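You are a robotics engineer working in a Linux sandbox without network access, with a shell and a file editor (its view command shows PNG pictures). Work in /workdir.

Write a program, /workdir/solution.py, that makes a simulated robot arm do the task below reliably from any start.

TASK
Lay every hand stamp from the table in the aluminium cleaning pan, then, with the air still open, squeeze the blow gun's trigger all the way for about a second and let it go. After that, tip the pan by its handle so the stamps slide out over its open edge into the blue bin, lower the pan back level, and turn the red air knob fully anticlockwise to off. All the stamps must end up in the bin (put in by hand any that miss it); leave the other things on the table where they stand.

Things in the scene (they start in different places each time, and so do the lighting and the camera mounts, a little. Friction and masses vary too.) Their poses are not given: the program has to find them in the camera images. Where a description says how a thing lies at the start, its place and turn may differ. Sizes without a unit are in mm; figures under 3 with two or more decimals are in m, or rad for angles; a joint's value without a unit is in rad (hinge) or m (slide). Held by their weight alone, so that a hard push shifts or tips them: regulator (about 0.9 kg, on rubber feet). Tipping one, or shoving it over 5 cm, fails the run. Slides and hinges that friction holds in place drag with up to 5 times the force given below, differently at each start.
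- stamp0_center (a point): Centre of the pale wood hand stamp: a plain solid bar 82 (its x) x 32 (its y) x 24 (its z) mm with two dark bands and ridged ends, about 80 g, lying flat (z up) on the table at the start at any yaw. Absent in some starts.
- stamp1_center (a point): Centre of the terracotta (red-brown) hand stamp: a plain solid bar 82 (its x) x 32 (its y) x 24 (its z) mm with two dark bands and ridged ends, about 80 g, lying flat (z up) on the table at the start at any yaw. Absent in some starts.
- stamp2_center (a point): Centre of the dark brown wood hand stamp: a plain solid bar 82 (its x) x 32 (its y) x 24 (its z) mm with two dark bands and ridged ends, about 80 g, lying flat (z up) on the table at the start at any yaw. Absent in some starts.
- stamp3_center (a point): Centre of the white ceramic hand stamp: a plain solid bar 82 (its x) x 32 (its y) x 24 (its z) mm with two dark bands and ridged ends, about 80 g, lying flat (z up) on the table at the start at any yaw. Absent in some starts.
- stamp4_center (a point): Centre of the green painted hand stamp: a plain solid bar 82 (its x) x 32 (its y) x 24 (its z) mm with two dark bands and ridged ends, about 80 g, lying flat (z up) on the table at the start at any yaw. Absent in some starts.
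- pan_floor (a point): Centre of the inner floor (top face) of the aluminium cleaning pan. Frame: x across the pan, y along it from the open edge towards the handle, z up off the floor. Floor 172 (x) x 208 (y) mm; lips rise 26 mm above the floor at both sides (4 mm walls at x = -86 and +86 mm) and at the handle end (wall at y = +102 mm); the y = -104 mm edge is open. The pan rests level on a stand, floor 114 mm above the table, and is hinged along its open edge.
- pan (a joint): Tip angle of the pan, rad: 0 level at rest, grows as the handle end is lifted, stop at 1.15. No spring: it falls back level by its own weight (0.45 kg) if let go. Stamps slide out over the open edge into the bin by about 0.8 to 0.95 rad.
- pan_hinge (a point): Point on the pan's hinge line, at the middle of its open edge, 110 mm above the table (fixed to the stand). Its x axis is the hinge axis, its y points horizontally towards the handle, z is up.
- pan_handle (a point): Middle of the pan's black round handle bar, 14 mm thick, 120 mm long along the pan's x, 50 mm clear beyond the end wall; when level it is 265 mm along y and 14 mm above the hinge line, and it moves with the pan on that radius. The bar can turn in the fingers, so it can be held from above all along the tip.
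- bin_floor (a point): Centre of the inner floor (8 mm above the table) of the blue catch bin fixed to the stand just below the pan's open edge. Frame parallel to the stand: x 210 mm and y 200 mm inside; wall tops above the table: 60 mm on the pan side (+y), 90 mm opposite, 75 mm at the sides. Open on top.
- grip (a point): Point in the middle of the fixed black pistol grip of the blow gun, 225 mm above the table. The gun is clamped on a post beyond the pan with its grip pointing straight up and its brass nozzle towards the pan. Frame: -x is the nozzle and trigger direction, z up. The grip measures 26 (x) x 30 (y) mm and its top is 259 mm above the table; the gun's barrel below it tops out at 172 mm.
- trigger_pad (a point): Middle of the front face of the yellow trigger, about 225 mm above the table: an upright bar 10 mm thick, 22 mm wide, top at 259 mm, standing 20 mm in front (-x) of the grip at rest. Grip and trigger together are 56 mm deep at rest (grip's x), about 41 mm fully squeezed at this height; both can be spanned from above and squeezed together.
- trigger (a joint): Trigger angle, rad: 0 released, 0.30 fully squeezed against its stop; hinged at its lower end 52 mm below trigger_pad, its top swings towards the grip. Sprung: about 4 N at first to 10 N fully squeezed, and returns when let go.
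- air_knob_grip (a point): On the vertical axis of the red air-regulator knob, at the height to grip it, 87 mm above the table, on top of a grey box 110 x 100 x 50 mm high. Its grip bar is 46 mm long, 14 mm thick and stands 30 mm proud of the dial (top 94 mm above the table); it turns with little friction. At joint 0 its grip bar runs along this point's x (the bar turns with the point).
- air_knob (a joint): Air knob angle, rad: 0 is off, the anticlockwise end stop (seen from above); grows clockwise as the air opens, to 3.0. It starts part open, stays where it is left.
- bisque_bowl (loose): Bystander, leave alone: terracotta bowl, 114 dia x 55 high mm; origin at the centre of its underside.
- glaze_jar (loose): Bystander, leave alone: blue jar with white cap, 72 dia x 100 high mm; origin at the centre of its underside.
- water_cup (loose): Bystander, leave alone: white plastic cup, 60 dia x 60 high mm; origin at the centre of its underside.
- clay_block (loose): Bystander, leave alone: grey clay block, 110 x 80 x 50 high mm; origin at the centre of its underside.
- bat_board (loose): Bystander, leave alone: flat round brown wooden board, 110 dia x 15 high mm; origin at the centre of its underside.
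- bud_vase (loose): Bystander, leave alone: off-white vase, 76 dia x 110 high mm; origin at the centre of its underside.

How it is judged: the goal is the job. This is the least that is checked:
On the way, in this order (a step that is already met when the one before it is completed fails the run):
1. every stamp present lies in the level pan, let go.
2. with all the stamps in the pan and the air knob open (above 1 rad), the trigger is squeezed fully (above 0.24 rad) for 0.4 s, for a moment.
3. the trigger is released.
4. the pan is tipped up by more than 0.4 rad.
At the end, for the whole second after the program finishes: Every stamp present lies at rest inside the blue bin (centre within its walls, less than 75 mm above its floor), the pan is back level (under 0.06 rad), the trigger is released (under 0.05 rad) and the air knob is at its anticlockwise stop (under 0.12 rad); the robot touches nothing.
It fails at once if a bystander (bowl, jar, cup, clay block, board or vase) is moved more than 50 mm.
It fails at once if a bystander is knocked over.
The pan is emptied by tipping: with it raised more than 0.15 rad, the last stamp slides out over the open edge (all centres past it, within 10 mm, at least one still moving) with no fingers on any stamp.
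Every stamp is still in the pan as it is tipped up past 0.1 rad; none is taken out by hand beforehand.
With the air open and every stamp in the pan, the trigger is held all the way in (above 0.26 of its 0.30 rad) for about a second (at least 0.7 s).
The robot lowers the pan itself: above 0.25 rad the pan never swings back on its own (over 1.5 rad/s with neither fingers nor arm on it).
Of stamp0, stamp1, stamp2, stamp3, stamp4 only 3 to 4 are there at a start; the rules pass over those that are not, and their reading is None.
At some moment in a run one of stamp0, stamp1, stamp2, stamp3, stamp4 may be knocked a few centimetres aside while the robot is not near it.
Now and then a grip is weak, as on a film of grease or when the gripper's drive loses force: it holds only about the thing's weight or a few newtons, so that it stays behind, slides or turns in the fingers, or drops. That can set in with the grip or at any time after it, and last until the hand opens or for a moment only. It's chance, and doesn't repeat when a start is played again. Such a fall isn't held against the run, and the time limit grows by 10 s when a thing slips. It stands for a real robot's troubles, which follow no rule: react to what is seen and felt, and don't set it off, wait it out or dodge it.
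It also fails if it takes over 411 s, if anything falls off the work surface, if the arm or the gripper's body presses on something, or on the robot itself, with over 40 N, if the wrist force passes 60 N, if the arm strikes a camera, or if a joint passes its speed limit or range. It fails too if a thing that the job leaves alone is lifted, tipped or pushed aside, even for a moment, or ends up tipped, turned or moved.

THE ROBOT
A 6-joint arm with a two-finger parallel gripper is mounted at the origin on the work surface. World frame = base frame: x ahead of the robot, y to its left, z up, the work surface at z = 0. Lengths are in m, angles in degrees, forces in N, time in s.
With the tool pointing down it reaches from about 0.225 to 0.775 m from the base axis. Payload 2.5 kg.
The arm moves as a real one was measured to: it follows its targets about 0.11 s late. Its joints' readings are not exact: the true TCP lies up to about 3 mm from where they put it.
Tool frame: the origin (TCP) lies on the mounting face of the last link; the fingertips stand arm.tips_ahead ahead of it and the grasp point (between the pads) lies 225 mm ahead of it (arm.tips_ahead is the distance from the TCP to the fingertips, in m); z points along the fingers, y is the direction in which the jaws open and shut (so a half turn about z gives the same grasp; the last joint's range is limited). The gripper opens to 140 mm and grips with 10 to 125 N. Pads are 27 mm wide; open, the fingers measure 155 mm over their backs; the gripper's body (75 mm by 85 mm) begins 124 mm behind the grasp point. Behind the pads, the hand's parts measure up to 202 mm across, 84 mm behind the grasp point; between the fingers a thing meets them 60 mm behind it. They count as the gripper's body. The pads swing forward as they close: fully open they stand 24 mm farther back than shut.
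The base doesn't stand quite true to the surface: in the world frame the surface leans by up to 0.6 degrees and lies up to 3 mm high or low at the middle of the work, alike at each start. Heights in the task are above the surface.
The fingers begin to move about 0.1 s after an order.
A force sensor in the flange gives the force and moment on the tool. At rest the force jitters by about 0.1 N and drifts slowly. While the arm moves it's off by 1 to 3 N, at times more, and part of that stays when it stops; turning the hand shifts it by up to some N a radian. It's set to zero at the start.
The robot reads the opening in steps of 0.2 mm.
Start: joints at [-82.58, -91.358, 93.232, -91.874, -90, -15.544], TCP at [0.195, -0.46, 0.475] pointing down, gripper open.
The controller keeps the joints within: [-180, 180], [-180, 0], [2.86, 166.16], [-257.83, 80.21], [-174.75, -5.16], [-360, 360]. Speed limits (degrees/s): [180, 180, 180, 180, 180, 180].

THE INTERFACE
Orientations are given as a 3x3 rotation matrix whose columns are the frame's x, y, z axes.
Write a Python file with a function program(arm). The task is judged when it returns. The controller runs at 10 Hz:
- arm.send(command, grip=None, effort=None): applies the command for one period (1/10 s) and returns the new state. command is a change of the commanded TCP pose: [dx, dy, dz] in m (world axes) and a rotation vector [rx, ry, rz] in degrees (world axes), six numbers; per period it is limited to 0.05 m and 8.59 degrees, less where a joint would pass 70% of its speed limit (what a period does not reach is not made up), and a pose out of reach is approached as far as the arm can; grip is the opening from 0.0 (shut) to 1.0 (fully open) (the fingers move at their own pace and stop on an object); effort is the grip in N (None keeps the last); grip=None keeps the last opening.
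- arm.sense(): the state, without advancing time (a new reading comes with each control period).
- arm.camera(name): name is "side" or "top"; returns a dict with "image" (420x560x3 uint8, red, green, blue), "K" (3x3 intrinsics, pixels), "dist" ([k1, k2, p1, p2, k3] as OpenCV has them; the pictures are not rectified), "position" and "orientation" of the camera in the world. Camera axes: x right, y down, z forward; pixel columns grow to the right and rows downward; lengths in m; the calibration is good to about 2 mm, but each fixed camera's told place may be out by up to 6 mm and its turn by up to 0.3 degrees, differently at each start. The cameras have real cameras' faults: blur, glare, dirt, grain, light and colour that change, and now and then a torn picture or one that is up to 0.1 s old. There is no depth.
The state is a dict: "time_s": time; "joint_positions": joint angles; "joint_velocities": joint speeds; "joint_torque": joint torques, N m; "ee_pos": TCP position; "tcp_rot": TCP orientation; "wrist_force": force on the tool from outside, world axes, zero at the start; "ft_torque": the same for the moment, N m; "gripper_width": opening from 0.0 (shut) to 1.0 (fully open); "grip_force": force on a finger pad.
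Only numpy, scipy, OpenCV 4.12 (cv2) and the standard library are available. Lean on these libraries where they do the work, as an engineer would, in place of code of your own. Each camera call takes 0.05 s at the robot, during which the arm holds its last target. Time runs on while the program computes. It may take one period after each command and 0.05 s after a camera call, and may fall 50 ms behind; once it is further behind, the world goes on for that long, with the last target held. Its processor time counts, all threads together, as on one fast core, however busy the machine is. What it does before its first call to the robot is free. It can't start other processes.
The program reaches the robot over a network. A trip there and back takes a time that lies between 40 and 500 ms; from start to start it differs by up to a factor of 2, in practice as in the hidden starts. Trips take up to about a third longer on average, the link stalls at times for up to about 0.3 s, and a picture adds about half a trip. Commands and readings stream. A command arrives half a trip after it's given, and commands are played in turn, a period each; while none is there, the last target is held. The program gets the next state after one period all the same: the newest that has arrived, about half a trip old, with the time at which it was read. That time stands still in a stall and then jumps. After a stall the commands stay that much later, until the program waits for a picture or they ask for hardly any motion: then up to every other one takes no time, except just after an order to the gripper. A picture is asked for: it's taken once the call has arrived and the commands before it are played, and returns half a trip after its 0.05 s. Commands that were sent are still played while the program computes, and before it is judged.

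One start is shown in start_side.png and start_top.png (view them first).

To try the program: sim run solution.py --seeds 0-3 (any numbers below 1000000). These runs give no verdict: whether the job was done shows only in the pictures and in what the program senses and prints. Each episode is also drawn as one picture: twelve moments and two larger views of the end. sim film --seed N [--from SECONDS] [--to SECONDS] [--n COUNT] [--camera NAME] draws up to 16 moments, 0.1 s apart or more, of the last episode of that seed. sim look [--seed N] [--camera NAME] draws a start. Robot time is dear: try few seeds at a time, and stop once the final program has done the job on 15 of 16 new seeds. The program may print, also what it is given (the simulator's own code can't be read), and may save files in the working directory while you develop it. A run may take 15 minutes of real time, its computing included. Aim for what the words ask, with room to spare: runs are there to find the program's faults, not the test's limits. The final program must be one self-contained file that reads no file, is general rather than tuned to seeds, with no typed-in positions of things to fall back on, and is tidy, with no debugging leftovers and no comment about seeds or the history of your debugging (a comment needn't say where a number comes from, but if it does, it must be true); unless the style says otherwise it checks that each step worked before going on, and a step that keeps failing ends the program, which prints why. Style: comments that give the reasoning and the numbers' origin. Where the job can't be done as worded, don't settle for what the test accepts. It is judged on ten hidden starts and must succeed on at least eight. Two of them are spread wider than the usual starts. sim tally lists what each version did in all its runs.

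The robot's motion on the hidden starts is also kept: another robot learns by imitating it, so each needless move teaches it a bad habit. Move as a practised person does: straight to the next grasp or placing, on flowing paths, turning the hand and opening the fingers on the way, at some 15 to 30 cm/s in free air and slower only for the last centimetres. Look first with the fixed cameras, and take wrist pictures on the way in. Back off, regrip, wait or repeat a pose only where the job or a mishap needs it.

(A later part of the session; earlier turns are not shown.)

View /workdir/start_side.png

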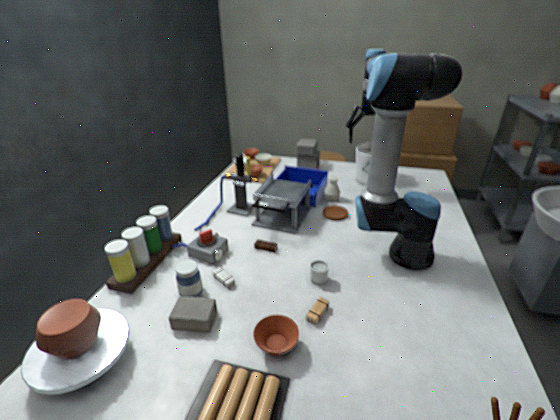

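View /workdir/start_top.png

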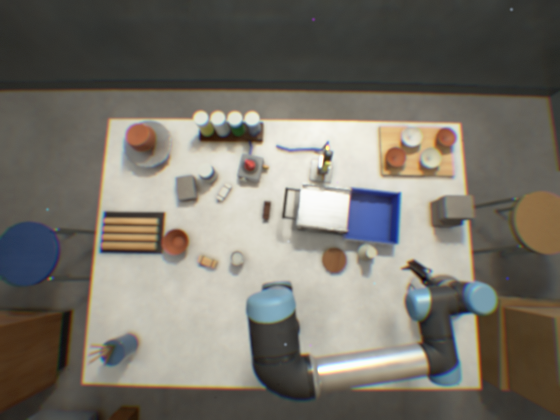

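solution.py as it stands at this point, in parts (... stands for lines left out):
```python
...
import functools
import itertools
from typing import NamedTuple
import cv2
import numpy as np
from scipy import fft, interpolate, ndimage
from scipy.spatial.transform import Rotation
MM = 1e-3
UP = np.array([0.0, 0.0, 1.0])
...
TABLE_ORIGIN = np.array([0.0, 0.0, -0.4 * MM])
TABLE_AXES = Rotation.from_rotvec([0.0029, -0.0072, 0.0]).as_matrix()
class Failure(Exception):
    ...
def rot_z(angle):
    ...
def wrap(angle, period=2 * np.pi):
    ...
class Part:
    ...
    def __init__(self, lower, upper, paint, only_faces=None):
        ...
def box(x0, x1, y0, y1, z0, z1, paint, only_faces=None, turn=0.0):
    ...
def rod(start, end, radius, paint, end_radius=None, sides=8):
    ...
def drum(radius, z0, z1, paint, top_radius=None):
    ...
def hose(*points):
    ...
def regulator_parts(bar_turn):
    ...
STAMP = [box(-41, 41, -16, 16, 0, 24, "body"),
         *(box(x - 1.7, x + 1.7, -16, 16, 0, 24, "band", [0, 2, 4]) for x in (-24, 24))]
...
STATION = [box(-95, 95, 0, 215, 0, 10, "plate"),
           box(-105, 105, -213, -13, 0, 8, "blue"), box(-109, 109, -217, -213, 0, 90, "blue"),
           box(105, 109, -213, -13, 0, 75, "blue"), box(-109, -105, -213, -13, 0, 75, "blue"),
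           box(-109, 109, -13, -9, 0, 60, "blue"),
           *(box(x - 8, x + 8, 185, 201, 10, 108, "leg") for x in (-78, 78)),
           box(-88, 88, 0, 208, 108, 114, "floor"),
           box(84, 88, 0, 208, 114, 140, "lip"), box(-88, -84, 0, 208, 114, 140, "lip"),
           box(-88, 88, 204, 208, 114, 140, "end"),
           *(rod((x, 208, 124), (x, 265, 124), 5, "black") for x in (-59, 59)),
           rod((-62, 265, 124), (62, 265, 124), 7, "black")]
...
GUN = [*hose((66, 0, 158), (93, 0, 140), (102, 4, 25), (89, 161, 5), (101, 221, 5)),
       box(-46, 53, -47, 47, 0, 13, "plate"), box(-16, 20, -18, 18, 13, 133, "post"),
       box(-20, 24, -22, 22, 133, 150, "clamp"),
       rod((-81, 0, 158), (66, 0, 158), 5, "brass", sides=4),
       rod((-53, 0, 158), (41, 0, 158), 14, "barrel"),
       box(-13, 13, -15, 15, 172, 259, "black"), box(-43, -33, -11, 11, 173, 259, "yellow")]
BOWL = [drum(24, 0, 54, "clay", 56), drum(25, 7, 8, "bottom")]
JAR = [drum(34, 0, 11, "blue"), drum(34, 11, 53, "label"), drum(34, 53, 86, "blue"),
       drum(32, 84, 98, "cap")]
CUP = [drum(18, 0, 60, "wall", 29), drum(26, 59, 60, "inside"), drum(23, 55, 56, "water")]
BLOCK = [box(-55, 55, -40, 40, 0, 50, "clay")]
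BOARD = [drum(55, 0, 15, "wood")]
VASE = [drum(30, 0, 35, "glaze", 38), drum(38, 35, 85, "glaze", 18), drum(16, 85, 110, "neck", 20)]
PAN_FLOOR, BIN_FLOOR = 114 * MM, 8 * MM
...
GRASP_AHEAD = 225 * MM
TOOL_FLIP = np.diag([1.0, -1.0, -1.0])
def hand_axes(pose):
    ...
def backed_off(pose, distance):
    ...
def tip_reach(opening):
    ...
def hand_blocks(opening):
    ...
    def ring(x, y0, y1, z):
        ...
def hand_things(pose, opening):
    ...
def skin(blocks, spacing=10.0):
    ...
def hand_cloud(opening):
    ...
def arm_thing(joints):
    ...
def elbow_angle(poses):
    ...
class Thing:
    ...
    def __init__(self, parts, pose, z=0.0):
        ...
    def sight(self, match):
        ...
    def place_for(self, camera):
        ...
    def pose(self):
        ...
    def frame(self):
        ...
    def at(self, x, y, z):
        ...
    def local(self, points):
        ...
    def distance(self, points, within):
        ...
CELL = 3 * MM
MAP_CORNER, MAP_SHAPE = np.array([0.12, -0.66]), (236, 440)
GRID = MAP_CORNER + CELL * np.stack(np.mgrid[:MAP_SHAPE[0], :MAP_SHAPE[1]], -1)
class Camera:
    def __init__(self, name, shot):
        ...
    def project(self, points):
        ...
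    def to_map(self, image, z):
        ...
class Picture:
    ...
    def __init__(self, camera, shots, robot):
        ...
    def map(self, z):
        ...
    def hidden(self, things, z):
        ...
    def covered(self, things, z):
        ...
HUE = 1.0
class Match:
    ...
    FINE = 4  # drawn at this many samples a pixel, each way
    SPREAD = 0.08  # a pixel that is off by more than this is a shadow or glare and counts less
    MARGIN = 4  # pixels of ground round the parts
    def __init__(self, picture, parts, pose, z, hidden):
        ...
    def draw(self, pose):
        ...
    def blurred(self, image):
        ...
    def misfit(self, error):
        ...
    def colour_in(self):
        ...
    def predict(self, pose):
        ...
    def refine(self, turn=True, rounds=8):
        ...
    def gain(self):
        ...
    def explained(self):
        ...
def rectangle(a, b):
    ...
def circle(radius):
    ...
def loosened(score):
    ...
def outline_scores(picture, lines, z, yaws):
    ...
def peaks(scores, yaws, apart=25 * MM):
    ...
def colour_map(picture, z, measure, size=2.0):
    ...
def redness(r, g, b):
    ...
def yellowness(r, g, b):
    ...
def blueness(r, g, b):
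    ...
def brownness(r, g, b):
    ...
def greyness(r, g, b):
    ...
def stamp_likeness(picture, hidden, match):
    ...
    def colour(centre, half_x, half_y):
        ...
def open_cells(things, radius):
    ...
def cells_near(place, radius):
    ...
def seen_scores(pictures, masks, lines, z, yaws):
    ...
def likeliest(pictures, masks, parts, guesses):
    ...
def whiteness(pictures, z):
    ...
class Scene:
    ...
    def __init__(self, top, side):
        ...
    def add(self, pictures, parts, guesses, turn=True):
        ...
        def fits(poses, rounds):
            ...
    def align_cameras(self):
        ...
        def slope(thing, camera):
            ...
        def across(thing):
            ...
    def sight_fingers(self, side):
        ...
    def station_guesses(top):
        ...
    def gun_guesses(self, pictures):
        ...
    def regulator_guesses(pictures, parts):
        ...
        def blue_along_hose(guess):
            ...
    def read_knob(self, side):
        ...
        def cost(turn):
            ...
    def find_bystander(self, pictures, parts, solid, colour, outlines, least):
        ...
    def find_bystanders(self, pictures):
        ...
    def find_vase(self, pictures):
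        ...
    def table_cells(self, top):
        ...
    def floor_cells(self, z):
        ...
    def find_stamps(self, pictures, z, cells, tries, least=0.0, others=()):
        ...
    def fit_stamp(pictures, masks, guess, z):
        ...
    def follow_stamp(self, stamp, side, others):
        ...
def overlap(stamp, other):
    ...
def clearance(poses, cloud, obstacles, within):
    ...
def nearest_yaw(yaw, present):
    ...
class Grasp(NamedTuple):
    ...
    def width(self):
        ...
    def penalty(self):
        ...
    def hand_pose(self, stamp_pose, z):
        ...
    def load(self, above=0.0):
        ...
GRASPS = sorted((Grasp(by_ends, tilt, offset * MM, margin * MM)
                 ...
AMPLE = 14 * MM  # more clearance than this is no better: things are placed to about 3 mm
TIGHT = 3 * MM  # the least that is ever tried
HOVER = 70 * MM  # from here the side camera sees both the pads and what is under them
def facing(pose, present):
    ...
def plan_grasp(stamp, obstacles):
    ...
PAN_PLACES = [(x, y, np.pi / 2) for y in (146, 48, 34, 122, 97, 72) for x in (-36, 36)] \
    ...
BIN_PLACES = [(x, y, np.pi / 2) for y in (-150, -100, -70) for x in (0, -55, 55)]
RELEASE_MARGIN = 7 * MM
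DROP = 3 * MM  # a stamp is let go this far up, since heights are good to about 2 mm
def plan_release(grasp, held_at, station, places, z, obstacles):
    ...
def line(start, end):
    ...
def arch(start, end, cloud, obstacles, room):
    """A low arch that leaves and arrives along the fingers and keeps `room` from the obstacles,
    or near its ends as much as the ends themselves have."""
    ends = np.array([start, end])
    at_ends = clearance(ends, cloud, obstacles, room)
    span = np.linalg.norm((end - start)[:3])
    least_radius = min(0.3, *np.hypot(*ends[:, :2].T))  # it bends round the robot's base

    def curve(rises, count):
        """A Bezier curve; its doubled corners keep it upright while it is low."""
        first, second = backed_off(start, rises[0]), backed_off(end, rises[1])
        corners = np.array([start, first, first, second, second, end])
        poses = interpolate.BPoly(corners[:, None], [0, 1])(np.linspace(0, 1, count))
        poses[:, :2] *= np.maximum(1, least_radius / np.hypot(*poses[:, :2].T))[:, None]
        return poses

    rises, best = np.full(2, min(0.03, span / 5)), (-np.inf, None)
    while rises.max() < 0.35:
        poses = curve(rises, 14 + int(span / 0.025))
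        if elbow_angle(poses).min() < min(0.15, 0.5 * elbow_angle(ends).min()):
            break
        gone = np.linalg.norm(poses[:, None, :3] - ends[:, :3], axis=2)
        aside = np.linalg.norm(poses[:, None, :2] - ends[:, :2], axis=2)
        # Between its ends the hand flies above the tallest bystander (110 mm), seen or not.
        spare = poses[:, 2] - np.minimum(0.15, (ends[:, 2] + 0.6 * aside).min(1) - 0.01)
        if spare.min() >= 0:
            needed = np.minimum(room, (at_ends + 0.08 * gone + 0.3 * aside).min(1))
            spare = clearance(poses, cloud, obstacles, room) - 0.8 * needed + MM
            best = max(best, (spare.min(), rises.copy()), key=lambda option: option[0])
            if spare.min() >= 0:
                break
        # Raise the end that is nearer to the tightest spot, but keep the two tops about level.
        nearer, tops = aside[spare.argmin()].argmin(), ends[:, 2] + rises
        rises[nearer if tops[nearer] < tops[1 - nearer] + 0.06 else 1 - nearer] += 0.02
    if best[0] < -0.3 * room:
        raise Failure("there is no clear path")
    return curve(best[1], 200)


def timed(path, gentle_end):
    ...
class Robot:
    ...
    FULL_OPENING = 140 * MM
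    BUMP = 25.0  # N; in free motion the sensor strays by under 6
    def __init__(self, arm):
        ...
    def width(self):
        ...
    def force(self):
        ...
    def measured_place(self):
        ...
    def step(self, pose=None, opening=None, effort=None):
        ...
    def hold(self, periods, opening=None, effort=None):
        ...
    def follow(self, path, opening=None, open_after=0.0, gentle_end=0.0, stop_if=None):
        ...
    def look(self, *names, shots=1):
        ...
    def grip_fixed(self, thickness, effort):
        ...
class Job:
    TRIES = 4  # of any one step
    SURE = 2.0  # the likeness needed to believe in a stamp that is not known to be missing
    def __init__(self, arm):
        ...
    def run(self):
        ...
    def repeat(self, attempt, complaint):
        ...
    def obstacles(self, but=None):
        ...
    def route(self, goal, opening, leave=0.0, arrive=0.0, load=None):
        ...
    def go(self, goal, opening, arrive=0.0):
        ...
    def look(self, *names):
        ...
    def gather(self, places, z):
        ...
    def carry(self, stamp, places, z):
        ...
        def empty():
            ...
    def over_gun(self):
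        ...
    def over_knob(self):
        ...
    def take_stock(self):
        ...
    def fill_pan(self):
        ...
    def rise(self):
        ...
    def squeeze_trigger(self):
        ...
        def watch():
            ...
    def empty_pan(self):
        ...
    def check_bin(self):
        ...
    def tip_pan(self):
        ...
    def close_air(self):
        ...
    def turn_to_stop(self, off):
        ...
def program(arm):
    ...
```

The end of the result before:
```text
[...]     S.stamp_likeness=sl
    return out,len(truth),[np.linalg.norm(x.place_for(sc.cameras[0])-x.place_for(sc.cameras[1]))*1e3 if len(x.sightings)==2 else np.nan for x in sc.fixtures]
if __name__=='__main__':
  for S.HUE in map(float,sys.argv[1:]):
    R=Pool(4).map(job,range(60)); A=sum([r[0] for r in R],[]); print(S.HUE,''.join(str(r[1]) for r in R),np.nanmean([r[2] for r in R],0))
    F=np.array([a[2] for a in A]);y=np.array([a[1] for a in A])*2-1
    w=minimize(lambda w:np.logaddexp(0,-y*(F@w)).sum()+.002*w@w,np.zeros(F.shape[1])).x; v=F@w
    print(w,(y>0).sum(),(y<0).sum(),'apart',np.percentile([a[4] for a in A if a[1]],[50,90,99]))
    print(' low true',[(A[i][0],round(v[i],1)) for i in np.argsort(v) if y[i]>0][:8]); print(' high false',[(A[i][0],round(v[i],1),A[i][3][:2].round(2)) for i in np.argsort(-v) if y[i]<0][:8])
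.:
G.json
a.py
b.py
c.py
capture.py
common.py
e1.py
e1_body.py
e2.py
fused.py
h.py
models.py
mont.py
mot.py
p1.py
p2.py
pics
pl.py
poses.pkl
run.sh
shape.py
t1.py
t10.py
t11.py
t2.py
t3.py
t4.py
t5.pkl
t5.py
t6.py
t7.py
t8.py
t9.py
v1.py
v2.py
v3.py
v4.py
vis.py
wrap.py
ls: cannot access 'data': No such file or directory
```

```bash
cd /workdir; python3 - <<'E'
s=open('solution.py').read()
s=s.replace('''        if room >= TIGHT and room - grasp.penalty > best[0] \\
                and clearance(way_in[1:], grasp.load(), obstacles, AMPLE).min() > 0:
            best = room - grasp.penalty, grasp
''','''        if room - grasp.penalty > best[0]:  # the stamp must get past the pan and its handle
            way_out = [backed_off(pose, d) for d in np.arange(0.045, 0.17, 0.02)]
            room = min(room, clearance(way_out, grasp.load(), obstacles, AMPLE).min())
        if room >= TIGHT and room - grasp.penalty > best[0]:
            best = room - grasp.penalty, grasp
''')
s=s.replace('''    or near its ends as much as the ends themselves have."""
    ends = np.array([start, end])
    at_ends = clearance(ends, cloud, obstacles, room)
''','''    or near its ends as much as there is on the straight way up from them."""
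    ends = np.array([start, end])
    at_ends = [clearance([backed_off(pose, d) for d in np.arange(0, 0.13, 0.03)],
                         cloud, obstacles, room).min() for pose in ends]
''')
open('solution.py','w').write(s)
E
cd dev; python3 t10.py 0 60
```

View /tmp/a.png

```text
0 ok t=34.3 cpu 0.16 0.21 St0[-36 146]z142 St0[ 36 146]z142 St0[-36  48]z142
1 ok t=36.2 cpu 0.14 0.19 St0[-36 146]z142 St0[ 36 146]z142 St0[-36  48]z142
2 ok t=40.4 cpu 0.17 0.59 St0[-36 146]z142 St0[ 36 146]z142 St10[-36  48]z144 St0[36 48]z142
3 ok t=33.9 cpu 0.19 0.21 St0[-36 146]z142 St0[ 36 146]z142 Et0[-36  34]z136
4 ok t=33.6 cpu 0.20 0.26 St0[-36 146]z142 St0[ 36 146]z142 St0[-36  48]z142
5 ok t=35.4 cpu 0.14 0.20 St0[-36 146]z142 St0[ 36 146]z142 Et0[-36  34]z136
6 ok t=42.6 cpu 0.17 0.61 St0[-36 146]z142 St0[ 36 146]z142 St20[-36  48]z146 St0[36 48]z142
7 ok t=40.3 cpu 0.19 0.79 St0[-36 146]z142 St0[ 36 146]z142 St-10[-36  48]z144 St30[36 48]z147
8 ok t=34.6 cpu 0.18 0.43 St0[-36 146]z142 St0[ 36 146]z142 St0[-36  48]z142
9 ok t=33.1 cpu 0.16 0.23 St0[-36 146]z142 St20[ 36 146]z146 St10[-36  48]z144
10 ok t=35.8 cpu 0.23 0.22 St0[-36 146]z142 St-10[ 36 146]z144 Et0[-36  34]z136
11 ok t=35.0 cpu 0.17 0.21 St0[-36 146]z142 St0[ 36 146]z142 St0[-36  48]z142
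12 ok t=33.8 cpu 0.18 0.20 St0[-36 146]z142 St0[ 36 146]z142 St0[-36  48]z142
13 ok t=40.9 cpu 0.17 0.69 St0[-36 146]z142 St0[ 36 146]z142 St10[-36  48]z144 St0[36 48]z142
14 ok t=45.7 cpu 0.14 0.12 St0[-36 146]z142 St0[ 36 146]z142 St0[-36  48]z142 St0[36 48]z142
15 ok t=34.5 cpu 0.17 0.23 St0[-36 146]z142 St0[ 36 146]z142 Et-10[-36  34]z138
16 ok t=34.5 cpu 0.15 0.48 St0[-36 146]z142 St0[ 36 146]z142 Et-10[-36  34]z138
17 ok t=41.6 cpu 0.12 0.20 St0[-36 146]z142 St0[ 36 146]z142 St0[-36  48]z142 St10[36 48]z144
18 ok t=34.8 cpu 0.19 0.66 St0[-36 146]z142 St0[ 36 146]z142 St10[-36  48]z144
19 ok t=33.6 cpu 0.14 0.21 St0[-36 146]z142 St0[ 36 146]z142 St0[-36  48]z142
20 ok t=39.9 cpu 0.19 0.36 St0[-36 146]z142 St0[ 36 146]z142 St0[-36  48]z142 St0[36 48]z142
21 ok t=42.4 cpu 0.18 0.18 St0[-36 146]z142 St0[ 36 146]z142 St0[-36  48]z142 St0[36 48]z142
22 ok t=35.9 cpu 0.19 0.16 St0[-36 146]z142 St0[ 36 146]z142 St0[-36  48]z142
23 ok t=36.2 cpu 0.18 0.16 St0[-36 146]z142 St0[ 36 146]z142 St0[-36  48]z142
24 ok t=34.7 cpu 0.21 0.16 St0[-36 146]z142 Et0[36 48]z136 St0[ 36 146]z142
25 ok t=39.8 cpu 0.19 0.26 St0[-36 146]z142 St0[ 36 146]z142 St0[-36  48]z142 St0[36 48]z142
26 ok t=34.7 cpu 0.18 0.21 St0[-36 146]z142 St0[ 36 146]z142 St0[-36  48]z142
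27 ok t=33.5 cpu 0.16 0.19 St0[-36 146]z142 St0[ 36 146]z142 St0[-36  48]z142
28 ok t=42.5 cpu 0.15 0.18 St0[-36 146]z142 St0[ 36 146]z142 St0[-36  48]z142 St0[36 48]z142
29 ok t=34.5 cpu 0.20 0.28 St0[-36 146]z142 St0[ 36 146]z142 St0[-36  48]z142
30 ok t=40.4 cpu 0.19 0.22 St0[-36 146]z142 St0[ 36 146]z142 St0[-36  48]z142 St0[36 48]z142
31 ok t=37.3 cpu 0.15 0.13 St0[-36 146]z142 St0[ 36 146]z142 St0[-36  48]z142
32 ok t=42.6 cpu 0.15 0.16 St0[-36 146]z142 St0[ 36 146]z142 St0[-36  48]z142 St0[36 48]z142
33 ok t=41.4 cpu 0.22 0.58 St0[-36 146]z142 St10[ 36 146]z144 St0[-36  48]z142 Et0[36 34]z136
34 ok t=40.9 cpu 0.16 0.34 St0[-36 146]z142 St0[ 36 146]z142 St0[-36  48]z142 St0[36 48]z142
35 ok t=41.7 cpu 0.16 0.23 St0[-36 146]z142 St0[ 36 146]z142 St0[-36  48]z142 St0[36 48]z142
36 ok t=42.1 cpu 0.20 0.24 St0[-36 146]z142 St0[ 36 146]z142 St0[-36  48]z142 St0[36 48]z142
37 ok t=43.6 cpu 0.22 0.20 St0[-36 146]z142 St0[ 36 146]z142 St0[-36  48]z142 St0[36 48]z142
38 ok t=42.0 cpu 0.19 0.24 St0[-36 146]z142 St0[ 36 146]z142 St0[-36  48]z142 Et0[36 34]z136
39 ok t=42.3 cpu 0.18 0.27 St0[-36 146]z142 St0[ 36 146]z142 St0[-36  48]z142 Et0[36 34]z136
40 ok t=33.5 cpu 0.14 0.55 St0[-36 146]z142 St0[ 36 146]z142 St0[-36  48]z142
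41 ok t=33.0 cpu 0.19 0.38 St0[-36 146]z142 St0[ 36 146]z142 St40[-36  48]z147
42 ok t=42.2 cpu 0.19 0.24 St0[-36 146]z142 St0[ 36 146]z142 St10[-36  48]z144 Et0[36 34]z136
43 ok t=42.5 cpu 0.15 0.20 St0[-36 146]z142 St0[ 36 146]z142 St0[-36  48]z142 St0[36 48]z142
44 ok t=42.6 cpu 0.17 0.19 St0[-36 146]z142 St0[ 36 146]z142 St0[-36  48]z142 St0[36 48]z142
45 ok t=33.4 cpu 0.13 0.16 St0[-36 146]z142 St0[ 36 146]z142 St0[-36  48]z142
46 ok t=33.5 cpu 0.15 0.22 St0[-36 146]z142 St0[ 36 146]z142 St0[-36  48]z142
47 ok t=37.5 cpu 0.15 0.10 St0[-36 146]z142 St0[ 36 146]z142 St0[-36  48]z142
48 ok t=40.1 cpu 0.20 0.49 St0[-36 146]z142 St0[ 36 146]z142 St10[-36  48]z144 Et10[36 34]z138
49 ok t=34.2 cpu 0.14 0.19 St0[-36 146]z142 St10[ 36 146]z144 St0[-36  48]z142
50 ok t=43.3 cpu 0.18 0.22 St0[-36 146]z142 St0[ 36 146]z142 St0[-36  48]z142 St10[36 48]z144
51 ok t=34.0 cpu 0.18 0.25 St0[-36 146]z142 St0[ 36 146]z142 Et0[-36  34]z136
52 ok t=44.1 cpu 0.15 0.22 St0[-36 146]z142 St0[ 36 146]z142 St0[-36  48]z142 St0[36 48]z142
53 ok t=42.1 cpu 0.18 0.21 St0[-36 146]z142 St0[ 36 146]z142 St0[-36  48]z142 St0[36 48]z142
54 ok t=40.0 cpu 0.19 0.67 St0[-36 146]z142 St0[ 36 146]z142 St0[-36  48]z142 St-10[36 48]z144
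55 ok t=36.0 cpu 0.21 0.24 St0[-36 146]z142 St0[ 36 146]z142 Et0[-36  34]z136
56 ok t=41.9 cpu 0.26 0.22 St0[-36 146]z142 St0[ 36 146]z142 St0[-36  48]z142 St0[36 48]z142
57 ok t=37.9 cpu 0.16 0.18 St0[-36 146]z142 St0[ 36 146]z142 St0[-36  48]z142
58 ok t=42.8 cpu 0.17 0.19 St0[-36 146]z142 St0[ 36 146]z142 St0[-36  48]z142 St0[36 48]z142
59 ok t=40.4 cpu 0.19 0.25 St0[-36 146]z142 St0[ 36 146]z142 St0[-36  48]z142 St-20[36 48]z146
```

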